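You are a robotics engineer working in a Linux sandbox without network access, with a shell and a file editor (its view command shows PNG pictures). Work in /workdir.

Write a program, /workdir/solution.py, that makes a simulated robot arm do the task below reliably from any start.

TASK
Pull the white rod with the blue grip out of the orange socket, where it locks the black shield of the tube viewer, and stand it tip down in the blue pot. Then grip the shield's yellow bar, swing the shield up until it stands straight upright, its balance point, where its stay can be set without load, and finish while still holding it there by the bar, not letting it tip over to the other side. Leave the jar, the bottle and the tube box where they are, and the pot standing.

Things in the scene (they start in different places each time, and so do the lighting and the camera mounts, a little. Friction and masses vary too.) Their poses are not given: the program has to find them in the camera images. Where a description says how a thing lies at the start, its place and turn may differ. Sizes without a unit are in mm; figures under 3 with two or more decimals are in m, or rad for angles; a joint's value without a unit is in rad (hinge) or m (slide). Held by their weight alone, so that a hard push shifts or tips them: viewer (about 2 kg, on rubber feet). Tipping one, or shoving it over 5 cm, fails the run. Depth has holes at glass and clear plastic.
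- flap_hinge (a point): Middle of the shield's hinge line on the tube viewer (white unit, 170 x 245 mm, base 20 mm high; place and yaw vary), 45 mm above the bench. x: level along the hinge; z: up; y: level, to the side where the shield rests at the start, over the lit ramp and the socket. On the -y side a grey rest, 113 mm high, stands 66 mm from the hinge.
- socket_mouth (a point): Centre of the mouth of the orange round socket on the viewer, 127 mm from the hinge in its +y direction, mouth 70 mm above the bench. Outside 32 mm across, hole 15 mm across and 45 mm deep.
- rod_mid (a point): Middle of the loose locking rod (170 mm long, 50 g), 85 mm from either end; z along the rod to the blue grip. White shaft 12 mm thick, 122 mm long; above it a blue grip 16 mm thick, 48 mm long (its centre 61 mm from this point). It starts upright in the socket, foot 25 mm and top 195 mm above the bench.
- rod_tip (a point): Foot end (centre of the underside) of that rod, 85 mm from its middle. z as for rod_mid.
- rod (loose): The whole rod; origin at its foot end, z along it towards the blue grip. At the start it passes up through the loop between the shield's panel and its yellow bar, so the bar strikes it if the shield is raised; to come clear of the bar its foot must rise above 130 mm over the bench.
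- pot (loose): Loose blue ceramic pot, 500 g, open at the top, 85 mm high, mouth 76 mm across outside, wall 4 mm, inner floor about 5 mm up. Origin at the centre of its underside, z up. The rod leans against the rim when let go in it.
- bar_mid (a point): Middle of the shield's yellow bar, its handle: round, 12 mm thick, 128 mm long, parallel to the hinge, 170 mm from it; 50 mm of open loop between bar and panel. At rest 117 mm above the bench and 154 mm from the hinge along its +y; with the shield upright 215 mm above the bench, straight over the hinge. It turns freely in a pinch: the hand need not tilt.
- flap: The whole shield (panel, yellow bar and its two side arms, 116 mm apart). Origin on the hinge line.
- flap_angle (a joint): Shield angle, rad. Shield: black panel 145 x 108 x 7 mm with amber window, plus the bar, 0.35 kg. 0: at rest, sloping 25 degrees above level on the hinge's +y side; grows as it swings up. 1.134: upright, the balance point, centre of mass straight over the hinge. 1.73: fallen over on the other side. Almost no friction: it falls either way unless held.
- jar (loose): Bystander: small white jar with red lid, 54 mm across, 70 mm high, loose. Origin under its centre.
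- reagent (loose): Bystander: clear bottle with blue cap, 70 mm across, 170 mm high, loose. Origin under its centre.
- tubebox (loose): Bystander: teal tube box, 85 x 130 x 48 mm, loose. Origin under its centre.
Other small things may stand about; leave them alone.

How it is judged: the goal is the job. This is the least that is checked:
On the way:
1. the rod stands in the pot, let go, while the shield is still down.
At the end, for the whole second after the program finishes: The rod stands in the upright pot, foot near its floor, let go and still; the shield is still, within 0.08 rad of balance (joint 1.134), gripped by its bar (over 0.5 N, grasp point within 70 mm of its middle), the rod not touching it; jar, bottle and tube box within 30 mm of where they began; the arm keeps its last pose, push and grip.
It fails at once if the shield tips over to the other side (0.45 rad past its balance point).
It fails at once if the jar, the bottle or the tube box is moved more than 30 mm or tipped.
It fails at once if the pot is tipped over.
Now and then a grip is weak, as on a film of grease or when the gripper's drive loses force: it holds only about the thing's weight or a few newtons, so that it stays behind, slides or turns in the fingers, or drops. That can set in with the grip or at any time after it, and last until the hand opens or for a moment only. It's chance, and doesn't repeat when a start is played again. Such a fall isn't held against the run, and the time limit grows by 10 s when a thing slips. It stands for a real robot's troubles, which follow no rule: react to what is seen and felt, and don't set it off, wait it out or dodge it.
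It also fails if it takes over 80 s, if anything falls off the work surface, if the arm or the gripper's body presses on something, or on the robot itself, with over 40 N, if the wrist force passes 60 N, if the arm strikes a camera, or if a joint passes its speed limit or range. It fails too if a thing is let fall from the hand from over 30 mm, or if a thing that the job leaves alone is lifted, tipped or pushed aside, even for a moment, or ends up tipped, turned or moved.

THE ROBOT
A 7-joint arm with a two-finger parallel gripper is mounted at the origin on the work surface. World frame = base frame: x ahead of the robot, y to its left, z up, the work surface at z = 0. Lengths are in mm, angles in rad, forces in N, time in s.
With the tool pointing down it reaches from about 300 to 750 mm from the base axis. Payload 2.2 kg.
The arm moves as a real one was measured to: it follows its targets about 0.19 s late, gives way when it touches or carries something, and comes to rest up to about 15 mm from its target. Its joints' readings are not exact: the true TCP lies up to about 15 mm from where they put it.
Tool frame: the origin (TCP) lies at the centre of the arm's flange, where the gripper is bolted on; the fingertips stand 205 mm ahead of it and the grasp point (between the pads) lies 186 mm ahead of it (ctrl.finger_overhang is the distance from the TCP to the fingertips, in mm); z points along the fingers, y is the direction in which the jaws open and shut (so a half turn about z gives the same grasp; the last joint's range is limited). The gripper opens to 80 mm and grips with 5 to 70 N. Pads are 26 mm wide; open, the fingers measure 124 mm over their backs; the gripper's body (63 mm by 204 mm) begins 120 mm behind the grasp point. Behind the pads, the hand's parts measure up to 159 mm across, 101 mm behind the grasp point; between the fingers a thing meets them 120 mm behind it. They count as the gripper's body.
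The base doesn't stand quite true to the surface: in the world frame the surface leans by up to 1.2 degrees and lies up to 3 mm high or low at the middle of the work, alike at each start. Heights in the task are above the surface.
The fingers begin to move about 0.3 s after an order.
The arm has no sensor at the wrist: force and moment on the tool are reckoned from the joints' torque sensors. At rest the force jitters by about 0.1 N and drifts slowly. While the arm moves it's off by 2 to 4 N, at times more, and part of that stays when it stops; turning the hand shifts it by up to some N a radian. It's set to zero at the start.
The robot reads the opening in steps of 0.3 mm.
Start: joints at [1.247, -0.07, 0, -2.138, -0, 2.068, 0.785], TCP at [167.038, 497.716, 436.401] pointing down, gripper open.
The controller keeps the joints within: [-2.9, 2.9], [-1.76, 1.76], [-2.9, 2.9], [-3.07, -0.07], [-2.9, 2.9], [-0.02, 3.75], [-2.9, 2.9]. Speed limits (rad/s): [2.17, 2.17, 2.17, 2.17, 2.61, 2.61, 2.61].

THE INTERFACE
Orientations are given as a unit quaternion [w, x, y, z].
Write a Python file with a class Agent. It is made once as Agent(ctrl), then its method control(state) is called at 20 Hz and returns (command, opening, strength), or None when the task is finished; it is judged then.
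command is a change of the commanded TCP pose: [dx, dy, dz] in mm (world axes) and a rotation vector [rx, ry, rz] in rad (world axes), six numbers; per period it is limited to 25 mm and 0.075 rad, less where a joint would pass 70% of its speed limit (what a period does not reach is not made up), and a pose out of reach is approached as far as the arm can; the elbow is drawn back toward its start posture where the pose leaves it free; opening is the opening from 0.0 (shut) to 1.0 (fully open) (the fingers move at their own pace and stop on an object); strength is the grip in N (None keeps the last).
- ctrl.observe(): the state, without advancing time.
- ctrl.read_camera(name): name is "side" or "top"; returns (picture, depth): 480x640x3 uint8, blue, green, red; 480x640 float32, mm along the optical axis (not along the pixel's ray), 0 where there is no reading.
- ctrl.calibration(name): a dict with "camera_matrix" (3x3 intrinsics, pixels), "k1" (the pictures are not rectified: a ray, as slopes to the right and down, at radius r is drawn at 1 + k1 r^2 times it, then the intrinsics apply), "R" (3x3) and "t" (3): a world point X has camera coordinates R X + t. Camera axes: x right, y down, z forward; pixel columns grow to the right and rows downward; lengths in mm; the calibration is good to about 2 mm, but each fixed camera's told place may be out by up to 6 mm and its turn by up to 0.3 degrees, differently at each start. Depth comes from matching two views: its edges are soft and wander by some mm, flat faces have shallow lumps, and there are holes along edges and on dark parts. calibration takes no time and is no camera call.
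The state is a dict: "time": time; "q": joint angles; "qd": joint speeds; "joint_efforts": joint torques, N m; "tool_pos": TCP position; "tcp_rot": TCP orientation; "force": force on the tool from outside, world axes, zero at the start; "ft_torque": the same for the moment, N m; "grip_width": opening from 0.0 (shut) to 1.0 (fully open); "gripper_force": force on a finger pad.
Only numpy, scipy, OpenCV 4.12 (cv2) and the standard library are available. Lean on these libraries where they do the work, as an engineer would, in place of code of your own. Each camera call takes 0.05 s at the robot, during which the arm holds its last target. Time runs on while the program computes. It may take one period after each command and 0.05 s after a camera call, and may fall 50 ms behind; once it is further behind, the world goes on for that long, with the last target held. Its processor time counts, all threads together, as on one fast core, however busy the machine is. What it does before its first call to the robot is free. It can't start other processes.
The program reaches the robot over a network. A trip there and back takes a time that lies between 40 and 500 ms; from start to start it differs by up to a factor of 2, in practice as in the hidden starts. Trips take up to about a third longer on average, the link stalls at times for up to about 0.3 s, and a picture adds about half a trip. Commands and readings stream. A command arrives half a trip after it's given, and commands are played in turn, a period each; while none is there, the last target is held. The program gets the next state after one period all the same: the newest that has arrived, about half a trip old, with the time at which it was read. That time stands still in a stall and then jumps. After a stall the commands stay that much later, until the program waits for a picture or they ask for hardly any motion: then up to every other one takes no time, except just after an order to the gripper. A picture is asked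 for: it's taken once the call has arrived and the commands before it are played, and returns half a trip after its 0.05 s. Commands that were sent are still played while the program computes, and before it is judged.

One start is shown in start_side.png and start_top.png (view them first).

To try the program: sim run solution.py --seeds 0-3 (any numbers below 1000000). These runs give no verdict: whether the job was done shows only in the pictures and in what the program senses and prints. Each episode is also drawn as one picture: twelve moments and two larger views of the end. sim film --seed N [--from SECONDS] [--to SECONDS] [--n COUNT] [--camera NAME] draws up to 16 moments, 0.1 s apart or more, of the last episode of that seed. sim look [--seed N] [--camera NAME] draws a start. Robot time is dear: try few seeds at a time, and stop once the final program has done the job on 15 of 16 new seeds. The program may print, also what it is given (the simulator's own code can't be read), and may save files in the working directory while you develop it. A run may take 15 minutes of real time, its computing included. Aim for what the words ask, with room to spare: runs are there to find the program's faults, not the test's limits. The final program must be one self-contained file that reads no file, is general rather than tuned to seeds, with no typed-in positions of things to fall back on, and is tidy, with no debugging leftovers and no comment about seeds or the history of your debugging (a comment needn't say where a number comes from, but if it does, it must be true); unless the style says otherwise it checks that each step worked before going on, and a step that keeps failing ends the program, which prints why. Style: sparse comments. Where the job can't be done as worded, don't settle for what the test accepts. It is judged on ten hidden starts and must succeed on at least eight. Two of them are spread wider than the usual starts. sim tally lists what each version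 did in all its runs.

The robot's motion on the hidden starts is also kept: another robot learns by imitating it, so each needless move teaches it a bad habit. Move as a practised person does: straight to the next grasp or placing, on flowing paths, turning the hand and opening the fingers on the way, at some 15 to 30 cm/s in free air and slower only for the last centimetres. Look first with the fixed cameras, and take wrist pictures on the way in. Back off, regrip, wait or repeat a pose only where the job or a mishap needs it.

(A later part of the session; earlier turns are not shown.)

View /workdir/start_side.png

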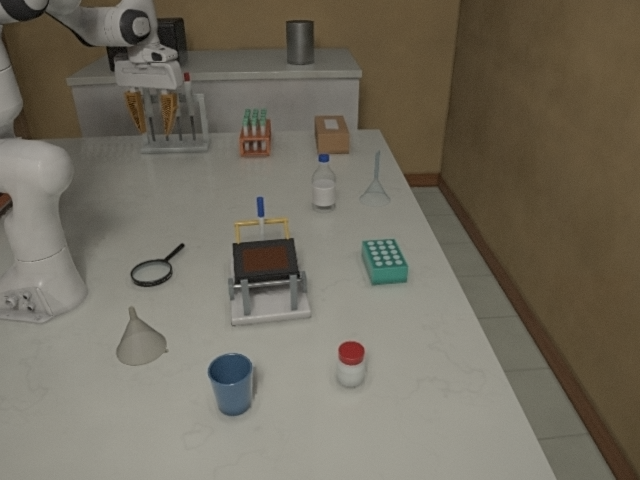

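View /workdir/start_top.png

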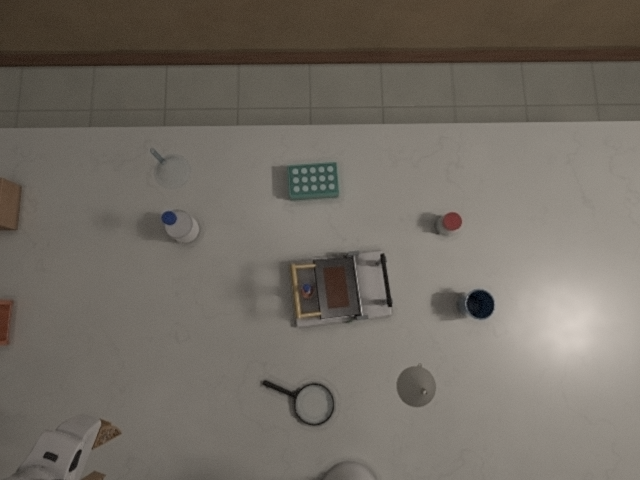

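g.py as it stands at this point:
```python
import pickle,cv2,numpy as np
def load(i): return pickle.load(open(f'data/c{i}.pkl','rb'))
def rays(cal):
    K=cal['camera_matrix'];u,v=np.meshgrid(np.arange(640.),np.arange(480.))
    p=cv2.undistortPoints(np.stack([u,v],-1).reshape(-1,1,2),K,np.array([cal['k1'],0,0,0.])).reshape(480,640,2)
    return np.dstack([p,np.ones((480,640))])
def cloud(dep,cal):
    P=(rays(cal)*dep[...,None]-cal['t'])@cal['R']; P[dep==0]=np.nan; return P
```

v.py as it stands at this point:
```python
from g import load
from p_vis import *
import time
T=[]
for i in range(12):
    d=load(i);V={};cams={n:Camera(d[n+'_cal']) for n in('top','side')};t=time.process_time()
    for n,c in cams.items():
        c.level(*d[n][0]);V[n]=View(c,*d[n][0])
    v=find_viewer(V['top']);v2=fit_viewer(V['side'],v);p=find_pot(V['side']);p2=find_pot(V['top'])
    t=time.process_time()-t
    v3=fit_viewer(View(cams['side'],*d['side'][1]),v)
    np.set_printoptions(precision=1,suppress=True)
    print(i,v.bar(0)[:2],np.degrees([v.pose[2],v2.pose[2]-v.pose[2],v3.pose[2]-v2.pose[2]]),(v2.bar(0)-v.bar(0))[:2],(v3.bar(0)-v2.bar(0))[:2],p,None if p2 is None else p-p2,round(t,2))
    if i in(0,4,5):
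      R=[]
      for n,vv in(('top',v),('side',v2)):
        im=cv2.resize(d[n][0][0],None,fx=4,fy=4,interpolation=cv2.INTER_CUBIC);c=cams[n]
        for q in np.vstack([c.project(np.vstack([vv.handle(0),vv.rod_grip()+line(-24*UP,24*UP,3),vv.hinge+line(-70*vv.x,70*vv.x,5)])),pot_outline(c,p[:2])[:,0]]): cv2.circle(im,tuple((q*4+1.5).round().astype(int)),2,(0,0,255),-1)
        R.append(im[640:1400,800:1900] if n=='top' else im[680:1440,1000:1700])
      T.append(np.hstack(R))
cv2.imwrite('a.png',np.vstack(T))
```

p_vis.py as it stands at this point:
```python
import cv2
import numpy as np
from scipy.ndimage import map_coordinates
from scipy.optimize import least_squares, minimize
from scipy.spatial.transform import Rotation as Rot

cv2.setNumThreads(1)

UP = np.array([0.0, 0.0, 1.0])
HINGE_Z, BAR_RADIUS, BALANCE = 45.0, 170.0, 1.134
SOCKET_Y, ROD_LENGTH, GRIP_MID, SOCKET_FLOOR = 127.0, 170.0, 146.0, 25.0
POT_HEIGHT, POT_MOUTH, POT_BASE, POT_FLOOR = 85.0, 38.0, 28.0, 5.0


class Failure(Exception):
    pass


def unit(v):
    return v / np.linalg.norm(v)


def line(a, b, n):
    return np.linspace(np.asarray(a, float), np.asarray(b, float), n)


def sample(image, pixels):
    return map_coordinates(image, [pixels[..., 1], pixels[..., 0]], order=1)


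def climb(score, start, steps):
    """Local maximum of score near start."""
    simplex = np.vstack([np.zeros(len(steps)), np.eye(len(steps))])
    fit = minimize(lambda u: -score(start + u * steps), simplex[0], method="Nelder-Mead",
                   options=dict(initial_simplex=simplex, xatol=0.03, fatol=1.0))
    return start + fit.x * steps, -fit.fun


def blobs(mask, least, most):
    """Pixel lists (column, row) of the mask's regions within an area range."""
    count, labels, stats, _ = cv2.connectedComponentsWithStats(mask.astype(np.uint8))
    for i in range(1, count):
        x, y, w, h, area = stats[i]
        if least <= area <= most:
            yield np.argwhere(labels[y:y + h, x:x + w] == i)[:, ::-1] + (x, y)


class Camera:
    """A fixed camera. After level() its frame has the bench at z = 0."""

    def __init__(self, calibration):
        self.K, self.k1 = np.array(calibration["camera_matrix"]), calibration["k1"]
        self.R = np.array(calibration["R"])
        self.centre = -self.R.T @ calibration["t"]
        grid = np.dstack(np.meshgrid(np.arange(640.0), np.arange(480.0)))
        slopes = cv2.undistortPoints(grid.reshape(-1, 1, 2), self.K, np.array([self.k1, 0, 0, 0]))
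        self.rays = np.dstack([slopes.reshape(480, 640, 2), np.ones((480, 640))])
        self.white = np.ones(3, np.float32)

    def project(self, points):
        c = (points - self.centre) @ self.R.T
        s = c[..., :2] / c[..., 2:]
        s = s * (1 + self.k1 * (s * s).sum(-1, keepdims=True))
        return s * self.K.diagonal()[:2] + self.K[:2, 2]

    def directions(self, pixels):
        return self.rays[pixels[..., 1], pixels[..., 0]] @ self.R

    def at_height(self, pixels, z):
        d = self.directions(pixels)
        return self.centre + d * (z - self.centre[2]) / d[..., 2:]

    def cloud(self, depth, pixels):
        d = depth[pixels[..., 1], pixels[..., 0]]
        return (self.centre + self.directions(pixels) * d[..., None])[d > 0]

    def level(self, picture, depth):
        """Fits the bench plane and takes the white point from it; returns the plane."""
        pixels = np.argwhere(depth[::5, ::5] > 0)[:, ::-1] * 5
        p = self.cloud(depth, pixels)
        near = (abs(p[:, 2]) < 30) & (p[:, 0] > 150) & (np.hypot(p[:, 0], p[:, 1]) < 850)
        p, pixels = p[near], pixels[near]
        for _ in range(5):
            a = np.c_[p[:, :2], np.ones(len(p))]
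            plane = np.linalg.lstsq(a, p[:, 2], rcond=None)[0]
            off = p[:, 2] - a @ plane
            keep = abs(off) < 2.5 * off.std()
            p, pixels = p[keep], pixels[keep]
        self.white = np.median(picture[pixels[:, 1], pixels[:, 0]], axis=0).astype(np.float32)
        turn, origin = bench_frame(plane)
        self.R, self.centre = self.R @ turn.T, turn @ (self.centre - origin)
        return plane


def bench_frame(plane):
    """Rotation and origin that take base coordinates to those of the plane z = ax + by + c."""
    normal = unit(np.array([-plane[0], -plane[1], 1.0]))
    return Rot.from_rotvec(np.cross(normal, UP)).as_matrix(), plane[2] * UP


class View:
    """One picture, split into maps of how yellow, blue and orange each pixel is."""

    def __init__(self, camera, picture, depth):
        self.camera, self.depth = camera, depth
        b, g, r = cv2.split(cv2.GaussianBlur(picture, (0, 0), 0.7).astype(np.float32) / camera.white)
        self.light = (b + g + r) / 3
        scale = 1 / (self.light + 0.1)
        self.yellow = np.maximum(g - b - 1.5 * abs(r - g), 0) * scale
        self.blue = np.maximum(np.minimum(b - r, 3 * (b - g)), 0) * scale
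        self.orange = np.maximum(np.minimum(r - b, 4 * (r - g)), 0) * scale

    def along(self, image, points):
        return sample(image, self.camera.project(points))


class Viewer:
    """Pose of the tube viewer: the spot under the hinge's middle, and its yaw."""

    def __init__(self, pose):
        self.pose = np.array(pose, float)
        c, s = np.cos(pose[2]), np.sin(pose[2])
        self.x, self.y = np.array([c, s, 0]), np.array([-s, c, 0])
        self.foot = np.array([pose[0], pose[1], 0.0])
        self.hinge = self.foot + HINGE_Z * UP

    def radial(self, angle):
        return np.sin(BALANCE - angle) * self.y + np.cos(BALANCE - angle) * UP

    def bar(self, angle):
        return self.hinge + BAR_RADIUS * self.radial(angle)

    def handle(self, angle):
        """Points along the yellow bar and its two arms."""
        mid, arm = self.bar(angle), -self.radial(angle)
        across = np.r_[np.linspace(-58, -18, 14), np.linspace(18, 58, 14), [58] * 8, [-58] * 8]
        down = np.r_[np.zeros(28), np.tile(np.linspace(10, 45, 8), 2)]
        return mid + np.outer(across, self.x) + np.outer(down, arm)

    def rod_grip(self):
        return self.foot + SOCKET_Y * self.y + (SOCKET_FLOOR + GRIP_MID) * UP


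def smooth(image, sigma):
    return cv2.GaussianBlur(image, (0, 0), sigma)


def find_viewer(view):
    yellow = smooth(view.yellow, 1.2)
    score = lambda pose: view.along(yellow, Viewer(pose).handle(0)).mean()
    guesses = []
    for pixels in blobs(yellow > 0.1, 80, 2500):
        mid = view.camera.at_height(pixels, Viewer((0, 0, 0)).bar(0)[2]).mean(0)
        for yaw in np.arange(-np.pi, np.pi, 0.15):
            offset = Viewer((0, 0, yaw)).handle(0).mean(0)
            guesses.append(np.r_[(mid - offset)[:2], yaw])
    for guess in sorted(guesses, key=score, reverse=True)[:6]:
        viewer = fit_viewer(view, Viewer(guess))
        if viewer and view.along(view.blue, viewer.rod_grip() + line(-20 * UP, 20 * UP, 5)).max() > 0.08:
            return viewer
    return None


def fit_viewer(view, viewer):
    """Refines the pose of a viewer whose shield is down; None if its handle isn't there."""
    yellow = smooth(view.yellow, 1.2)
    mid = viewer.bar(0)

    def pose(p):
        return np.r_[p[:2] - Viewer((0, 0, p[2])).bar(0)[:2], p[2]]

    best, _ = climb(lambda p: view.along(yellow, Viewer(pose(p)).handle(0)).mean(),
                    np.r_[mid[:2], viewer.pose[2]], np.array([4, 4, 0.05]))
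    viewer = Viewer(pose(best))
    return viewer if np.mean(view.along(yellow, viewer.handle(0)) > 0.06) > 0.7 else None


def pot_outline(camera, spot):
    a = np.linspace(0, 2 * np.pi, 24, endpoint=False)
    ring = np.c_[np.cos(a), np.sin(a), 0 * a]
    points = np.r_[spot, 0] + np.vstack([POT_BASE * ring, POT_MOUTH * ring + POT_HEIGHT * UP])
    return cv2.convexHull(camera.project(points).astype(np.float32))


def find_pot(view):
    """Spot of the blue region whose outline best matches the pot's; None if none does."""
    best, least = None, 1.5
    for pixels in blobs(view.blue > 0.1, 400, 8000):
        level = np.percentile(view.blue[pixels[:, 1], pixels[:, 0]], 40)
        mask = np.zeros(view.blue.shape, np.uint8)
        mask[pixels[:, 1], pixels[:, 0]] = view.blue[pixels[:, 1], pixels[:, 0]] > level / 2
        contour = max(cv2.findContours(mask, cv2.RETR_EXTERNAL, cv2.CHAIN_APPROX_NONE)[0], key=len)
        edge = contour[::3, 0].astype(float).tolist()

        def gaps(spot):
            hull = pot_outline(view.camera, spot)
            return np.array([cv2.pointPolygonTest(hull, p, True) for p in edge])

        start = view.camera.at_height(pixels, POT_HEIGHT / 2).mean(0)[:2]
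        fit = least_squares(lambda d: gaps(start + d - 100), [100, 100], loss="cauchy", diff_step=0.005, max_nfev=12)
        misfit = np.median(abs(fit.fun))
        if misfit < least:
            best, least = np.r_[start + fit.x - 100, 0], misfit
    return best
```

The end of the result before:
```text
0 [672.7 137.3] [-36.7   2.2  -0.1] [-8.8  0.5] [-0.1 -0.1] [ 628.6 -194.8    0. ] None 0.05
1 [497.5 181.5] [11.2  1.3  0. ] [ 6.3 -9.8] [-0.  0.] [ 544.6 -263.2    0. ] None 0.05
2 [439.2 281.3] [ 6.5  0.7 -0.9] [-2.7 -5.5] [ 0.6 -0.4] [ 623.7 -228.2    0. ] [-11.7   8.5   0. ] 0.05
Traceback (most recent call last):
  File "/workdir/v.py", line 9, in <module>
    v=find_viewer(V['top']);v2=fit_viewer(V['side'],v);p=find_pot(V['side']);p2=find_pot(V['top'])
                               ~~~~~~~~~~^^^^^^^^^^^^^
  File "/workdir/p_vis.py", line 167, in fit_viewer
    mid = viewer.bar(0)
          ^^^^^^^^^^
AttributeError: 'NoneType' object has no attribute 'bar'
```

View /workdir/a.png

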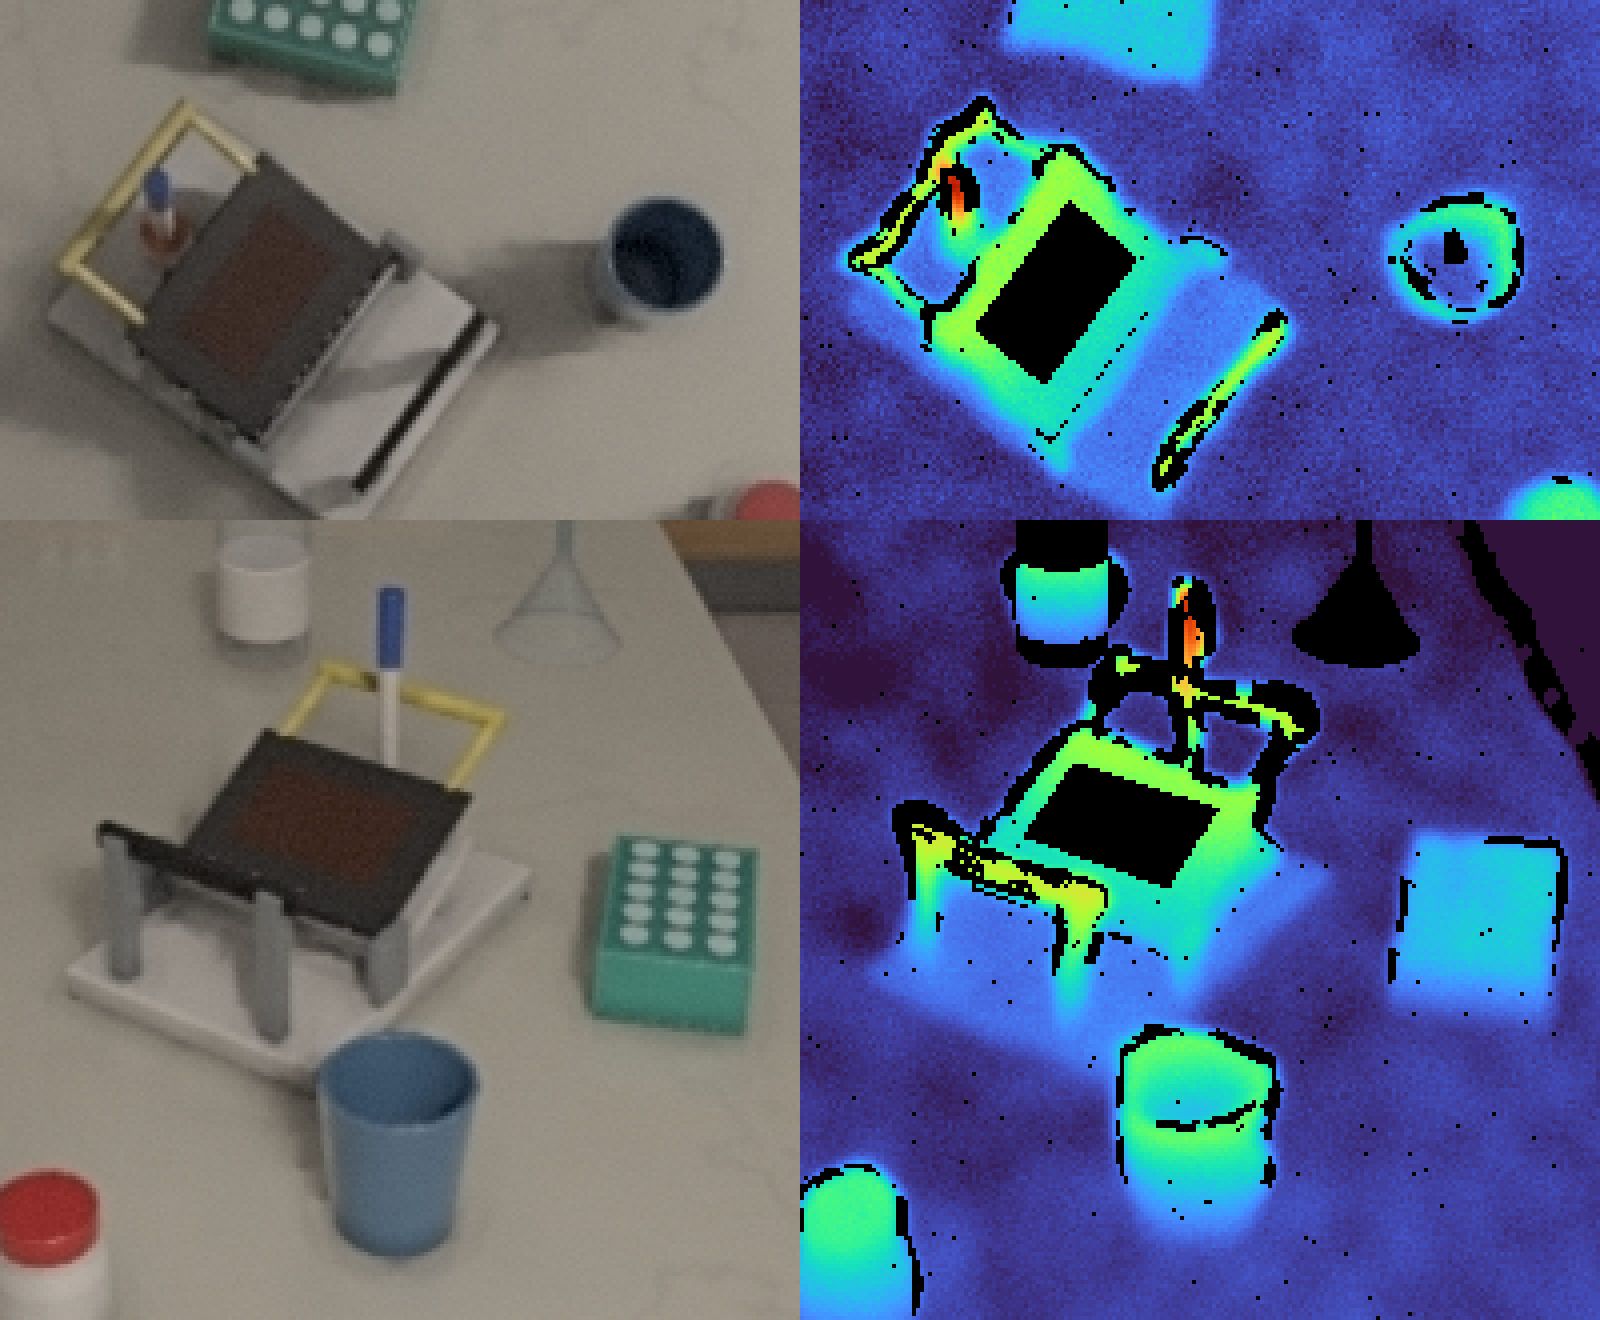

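```bash
cd /workdir; cat > v2.py <<'E'
from g import load
from p_vis import *
np.set_printoptions(precision=2,suppress=True)
T=[]
for i in range(12):
    d=load(i);V={};cams={n:Camera(d[n+'_cal']) for n in('top','side')}
    for n,c in cams.items():
        c.level(*d[n][0]);V[n]=View(c,*d[n][0])
    v=find_viewer(V['top'])
    if v is None: print(i,'none');continue
    R=[]
    for n in cams:
        vv=fit_viewer(V[n],v) or v
        a,b=np.meshgrid(np.arange(-100,100,.5),np.arange(200,-20,-.5))
        px=cams[n].project(vv.hinge+a[...,None]*vv.x+b[...,None]*vv.radial(0)).astype('f4')
        im=cv2.remap(d[n][0][0],px[...,0],px[...,1],cv2.INTER_CUBIC)
        im=cv2.convertScaleAbs(im,alpha=1.5)
        for x in(-58,0,58): im[::4,int((x+100)*2)]=(0,0,255)
        for y in(170,114,60,0): im[int((200-y)*2),::4]=(0,0,255)
        R.append(im)
        px=cams[n].project(vv.handle(0)).round().astype(int)
        print(i,n,np.median(d[n][0][0][px[:,1],px[:,0]]/cams[n].white,0),np.percentile(V[n].along(V[n].yellow,vv.handle(0)),[10,50,90]),V[n].along(V[n].blue,vv.rod_grip()+line(-20*UP,20*UP,5)))
    T.append(np.hstack(R))
cv2.imwrite('a.png',np.vstack([np.hstack(T[k:k+2]) for k in (0,2,4)]))
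E
python3 v2.py
```

View /workdir/a.png

```text
0 top [0.8  1.02 1.05] [0.09 0.15 0.16] [0.33 0.42 0.48 0.49 0.48]
0 side [0.66 1.   1.04] [0.18 0.24 0.29] [0.54 0.69 0.7  0.73 0.63]
1 top [0.76 1.01 1.04] [0.13 0.19 0.2 ] [0.26 0.32 0.38 0.42 0.44]
1 side [0.57 0.85 0.87] [0.19 0.29 0.33] [0.44 0.52 0.53 0.56 0.5 ]
2 top [0.83 1.02 1.05] [0.14 0.15 0.16] [0.36 0.43 0.5  0.53 0.53]
2 side [0.72 0.97 1.03] [0.15 0.18 0.21] [0.52 0.65 0.63 0.63 0.5 ]
3 none
4 none
5 none
6 top [0.72 0.94 0.97] [0.17 0.19 0.21] [0.39 0.42 0.43 0.44 0.45]
6 side [0.68 0.97 1.  ] [0.19 0.26 0.28] [0.39 0.48 0.48 0.48 0.41]
7 top [0.75 0.98 1.02] [0.11 0.15 0.16] [0.32 0.4  0.46 0.49 0.48]
7 side [0.62 0.9  0.95] [0.15 0.21 0.24] [0.42 0.54 0.55 0.58 0.52]
8 none
9 top [0.79 1.   1.03] [0.12 0.16 0.17] [0.28 0.3  0.32 0.33 0.34]
9 side [0.79 1.05 1.08] [0.19 0.22 0.27] [0.44 0.54 0.55 0.56 0.5 ]
10 none
11 top [0.78 1.01 1.01] [0.16 0.22 0.23] [0.4  0.46 0.5  0.52 0.51]
11 side [0.67 0.97 0.98] [0.17 0.26 0.33] [0.39 0.52 0.51 0.5  0.46]
```

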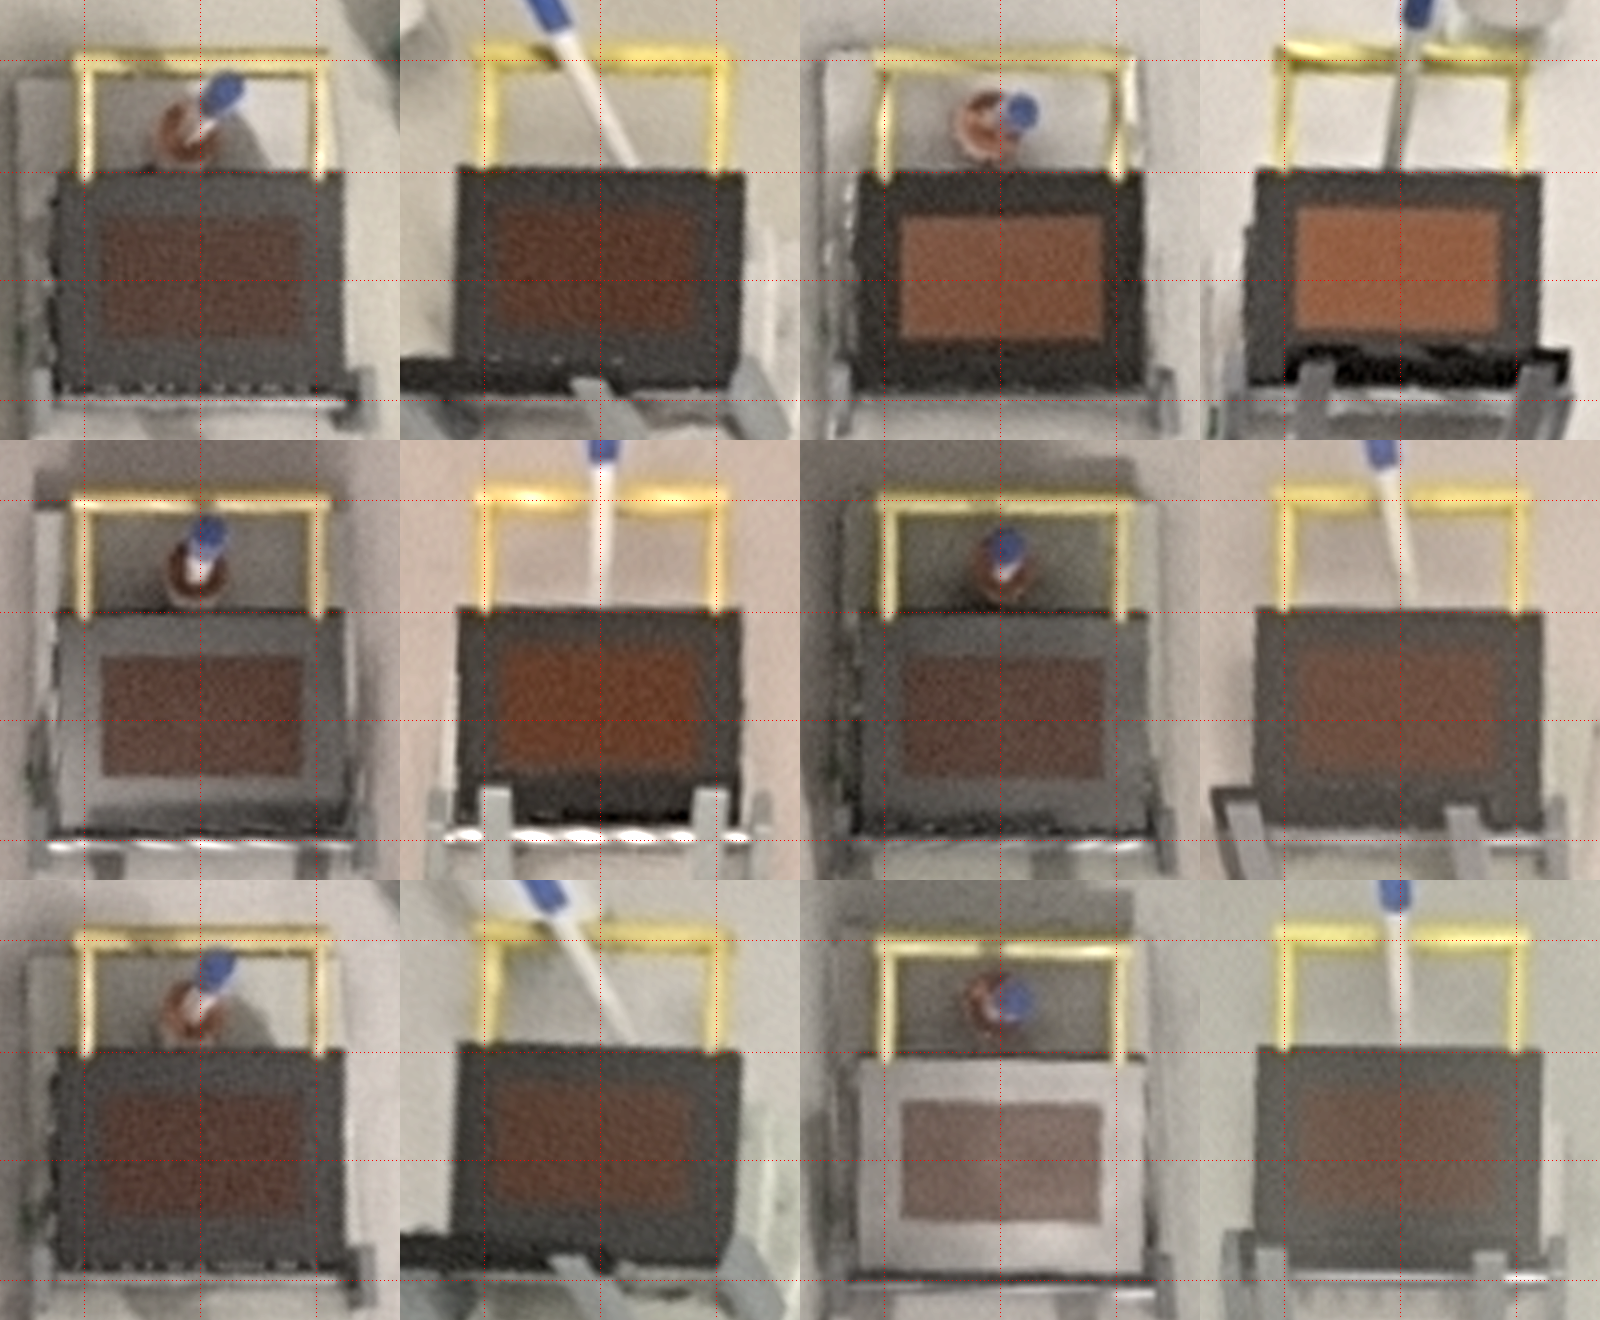

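```bash
cd /workdir; python3 - <<'E'
s=open('p_vis.py').read()
s=s.replace("np.maximum(g - b - 1.5 * abs(r - g), 0) * scale","np.maximum(g - b - 0.8 * abs(r - g), 0)\n        self.amber = r - (g + b) / 2")
s=s.replace('''    def rod_grip(self):''','''    def window(self, angle, margin):
        """Points around the amber window's upper face, margin outside its edge."""
        w, h = 50 + margin, 30 + margin
        a, b = np.linspace(-45, 45, 16), np.linspace(-25, 25, 8)
        across = np.r_[a, a, 0 * b + w, 0 * b - w]
        out = 60 + np.r_[0 * a + h, 0 * a - h, b, b]
        face = self.hinge + 4 * self.radial(angle + np.pi / 2)
        return face + np.outer(across, self.x) + np.outer(out, self.radial(angle))

    def rod_grip(self):''')
s=s.replace("yellow > 0.1, 80","yellow > 0.05, 80").replace("> 0.06) > 0.7","> 0.04) > 0.7")
s=s.replace('''    best, _ = climb(lambda p: view.along(yellow, Viewer(pose(p)).handle(0)).mean(),
                    np.r_[mid[:2], viewer.pose[2]], np.array([4, 4, 0.05]))
''','''    def score(p):
        v = Viewer(pose(p))
        edge = view.along(amber, v.window(0, -2)) - view.along(amber, v.window(0, 2))
        return view.along(yellow, v.handle(0)).mean() + 2 * edge.mean()

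    best, _ = climb(score, np.r_[mid[:2], viewer.pose[2]], np.array([4, 4, 0.05]))
''').replace('''    yellow = smooth(view.yellow, 1.2)
    mid =''','''    yellow, amber = smooth(view.yellow, 1.2), smooth(view.amber, 0.8)
    mid =''')
open('p_vis.py','w').write(s)
E
python3 v.py
```

View /workdir/a.png

```text
0 [673.4 137.8] [-36.8   1.9  -0.1] [-8.2  2.4] [ 0.2 -0.1] [ 628.6 -194.8    0. ] None 0.07
1 [497.2 182.4] [11.4 -0.8  0.3] [ 7.1 -7.4] [-0.2 -0.1] [ 544.6 -263.2    0. ] None 0.07
2 [439.2 282.5] [ 6.4  0.1 -0. ] [-2.7 -2.9] [ 0.1 -0.1] [ 623.7 -228.2    0. ] [-11.7   8.5   0. ] 0.06
3 [555.8 232.6] [-5.4 -0.1  0. ] [ 2.6 15.2] [ 0.  -0.2] [ 593.2 -254.9    0. ] [-5.6 23.3  0. ] 0.06
4 [620.4 320.1] [-2.6  0.6 -0.3] [-2.1  0.8] [0.9 0. ] [ 437.  -156.4    0. ] [ 6.1 -5.7  0. ] 0.06
5 [581.1 147.5] [-12.6   0.3   0.1] [ 3.8 -0.2] [-0.1  0. ] [ 567.2 -280.4    0. ] [-2.4  8.8  0. ] 0.08
6 [452.  181.3] [-6.4  0.3  0.1] [-2.2  1.7] [-0.1 -0.1] [ 507.9 -315.7    0. ] [-6.  15.6  0. ] 0.06
7 [617.5 175.8] [-38.   2.   0.] [-6.8  0.5] [-0.1 -0.1] [ 414.8 -217.3    0. ] [-1.4  7.6  0. ] 0.06
8 [651.3 125.2] [-19.3   0.4   0.1] [-0.8  1.2] [-0.1  0.1] [ 601.5 -305.3    0. ] None 0.06
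9 [503.1 119.1] [-0.6  0.2  0. ] [-1.8  3.6] [-0.   0.4] [ 492.7 -286.3    0. ] [-3. 11.  0.] 0.07
10 [514.4 214.6] [11.1  0.3 -0.1] [-13.3   0.2] [ 0.  -0.1] [ 507.  -126.8    0. ] [-8.4 -2.1  0. ] 0.07
11 [564.6 131.5] [-40.8   1.4  -0. ] [4.2 2.9] [-0.  0.] [ 594.8 -270.3    0. ] [-0.6 13.3  0. ] 0.06
```

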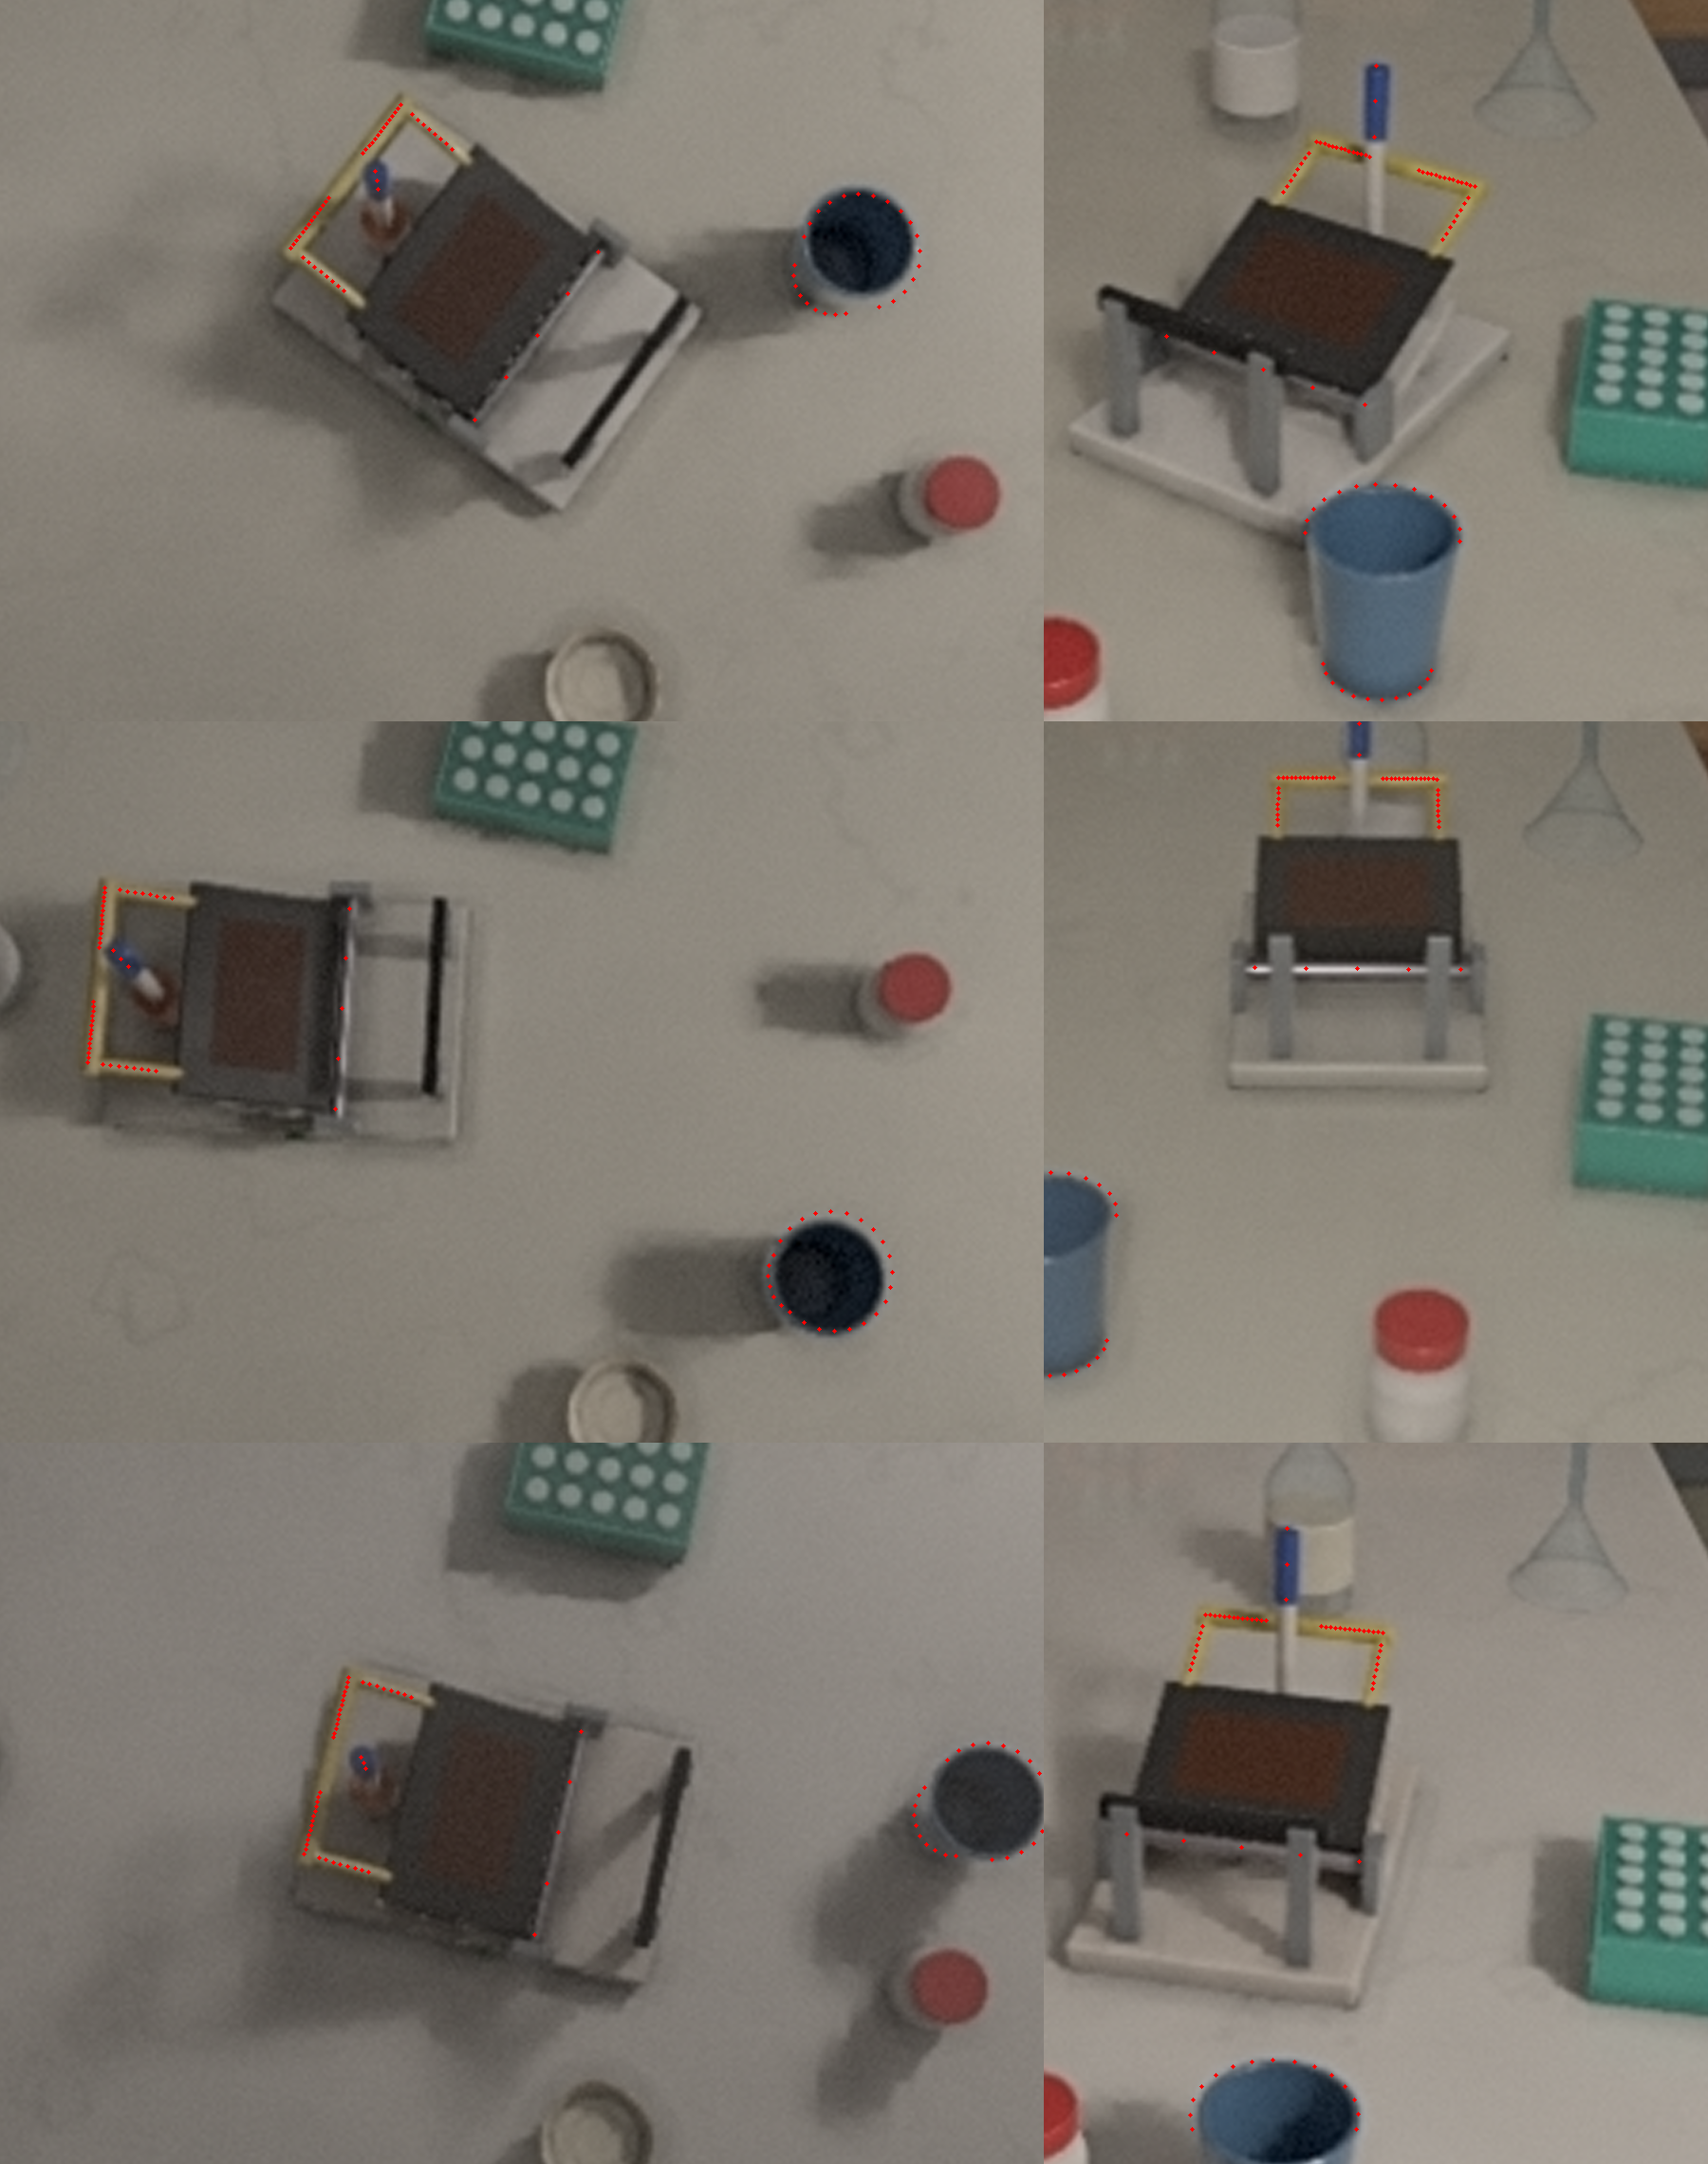

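```bash
cd /workdir; cat p_vis.py > e1.py; cat >> e1.py <<'E'

import pickle
class Agent:
    def __init__(s, ctrl):
        s.c=ctrl; s.cams={n:Camera(ctrl.calibration(n)) for n in('top','side')}
        s.log=[];s.pics=[];s.g=s.run();s.op=1.0
    def pic(s,n):
        p=s.c.read_camera(n); s.pics.append((n,p,s.c.observe())); return p
    def control(s,st):
        s.st=st
        try: c=next(s.g)
        except StopIteration:
            pickle.dump(dict(log=s.log,pics=s.pics,cal={n:s.c.calibration(n) for n in s.cams},B=(s.B,s.o)),open('/workdir/data/e1_%d.pkl'%s.v.pose[0],'wb'));return None
        s.log.append((st,s.p.copy(),s.R.as_quat()));return c,s.op,30
    def go(s,g,R,T):
        g=s.B.T@g+s.o; R=Rot.from_matrix(s.B.T@R); p=g-R.apply([0,0,186]);p0=s.p.copy();rv=(R*s.R.inv()).as_rotvec();n=int(T*20);u0=0
        for i in range(1,n+1):
            t=i/n;u=t**3*(10-15*t+6*t*t);d=np.r_[(p-p0),rv]*(u-u0);u0=u;s.p=s.p+d[:3];s.R=Rot.from_rotvec(d[3:])*s.R
            yield d
    def wait(s,T):
        for i in range(int(T*20)): yield np.zeros(6)
    def run(s):
        V={};pl=[]
        for n,c in s.cams.items():
            p=s.pic(n);pl.append(c.level(*p));V[n]=View(c,*p)
        s.B,s.o=bench_frame(np.mean(pl,0))
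        s.p=s.st['tool_pos'].copy();s.R=Rot.from_quat(s.st['tcp_rot'],scalar_first=True)
        v=s.v=find_viewer(V['top']);pot=find_pot(V['side'])
        R=np.c_[v.x,-v.y,-UP]
        yield from s.go(v.rod_grip()+70*UP,R,2.5);yield from s.wait(1);s.pic('side');s.pic('top')
        yield from s.go(v.rod_grip()+3*UP,R,1);yield from s.wait(1);s.pic('side')
        s.op=0;yield from s.wait(2);s.pic('side')
        yield from s.go(v.rod_grip()+140*UP,R,1.5);yield from s.wait(1);s.pic('side')
        yield from s.go(pot+300*UP,R,2.5);yield from s.wait(1);s.pic('side')
        yield from s.go(pot+155*UP,R,1.5);yield from s.wait(1);s.pic('side')
        s.op=1;yield from s.wait(1.5);s.pic('side')
        yield from s.go(pot+260*UP,R,1);s.op=.55
        yield from s.go(v.bar(0)+90*UP,R,2.5);yield from s.wait(1);s.pic('side');s.pic('top')
E
sim run e1.py --seeds 0-1; ls data pics
```

```text
seed 0: ran (25.77 s, 0.06 s of it while the program computed)
  peaks (forces smoothed over 0.04 s; joint_speed as a share of its limit): {'wrist_N': 2.77, 'joint_speed': 0.32}
seed 1: ran (25.3 s, 0.12 s of it while the program computed)
  peaks (forces smoothed over 0.04 s; joint_speed as a share of its limit): {'wrist_N': 5.32, 'joint_speed': 0.24}
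seed 0 drawn, picture: /workdir/pics/film_14_0.png
seed 1 drawn, picture: /workdir/pics/film_14_1.png
2 run
data:
c0.pkl
c1.pkl
c10.pkl
c11.pkl
c2.pkl
c3.pkl
c4.pkl
c5.pkl
c6.pkl
c7.pkl
c8.pkl
c9.pkl
e1_527.pkl
e1_581.pkl

pics:
film_14_0.png
film_14_1.png
```

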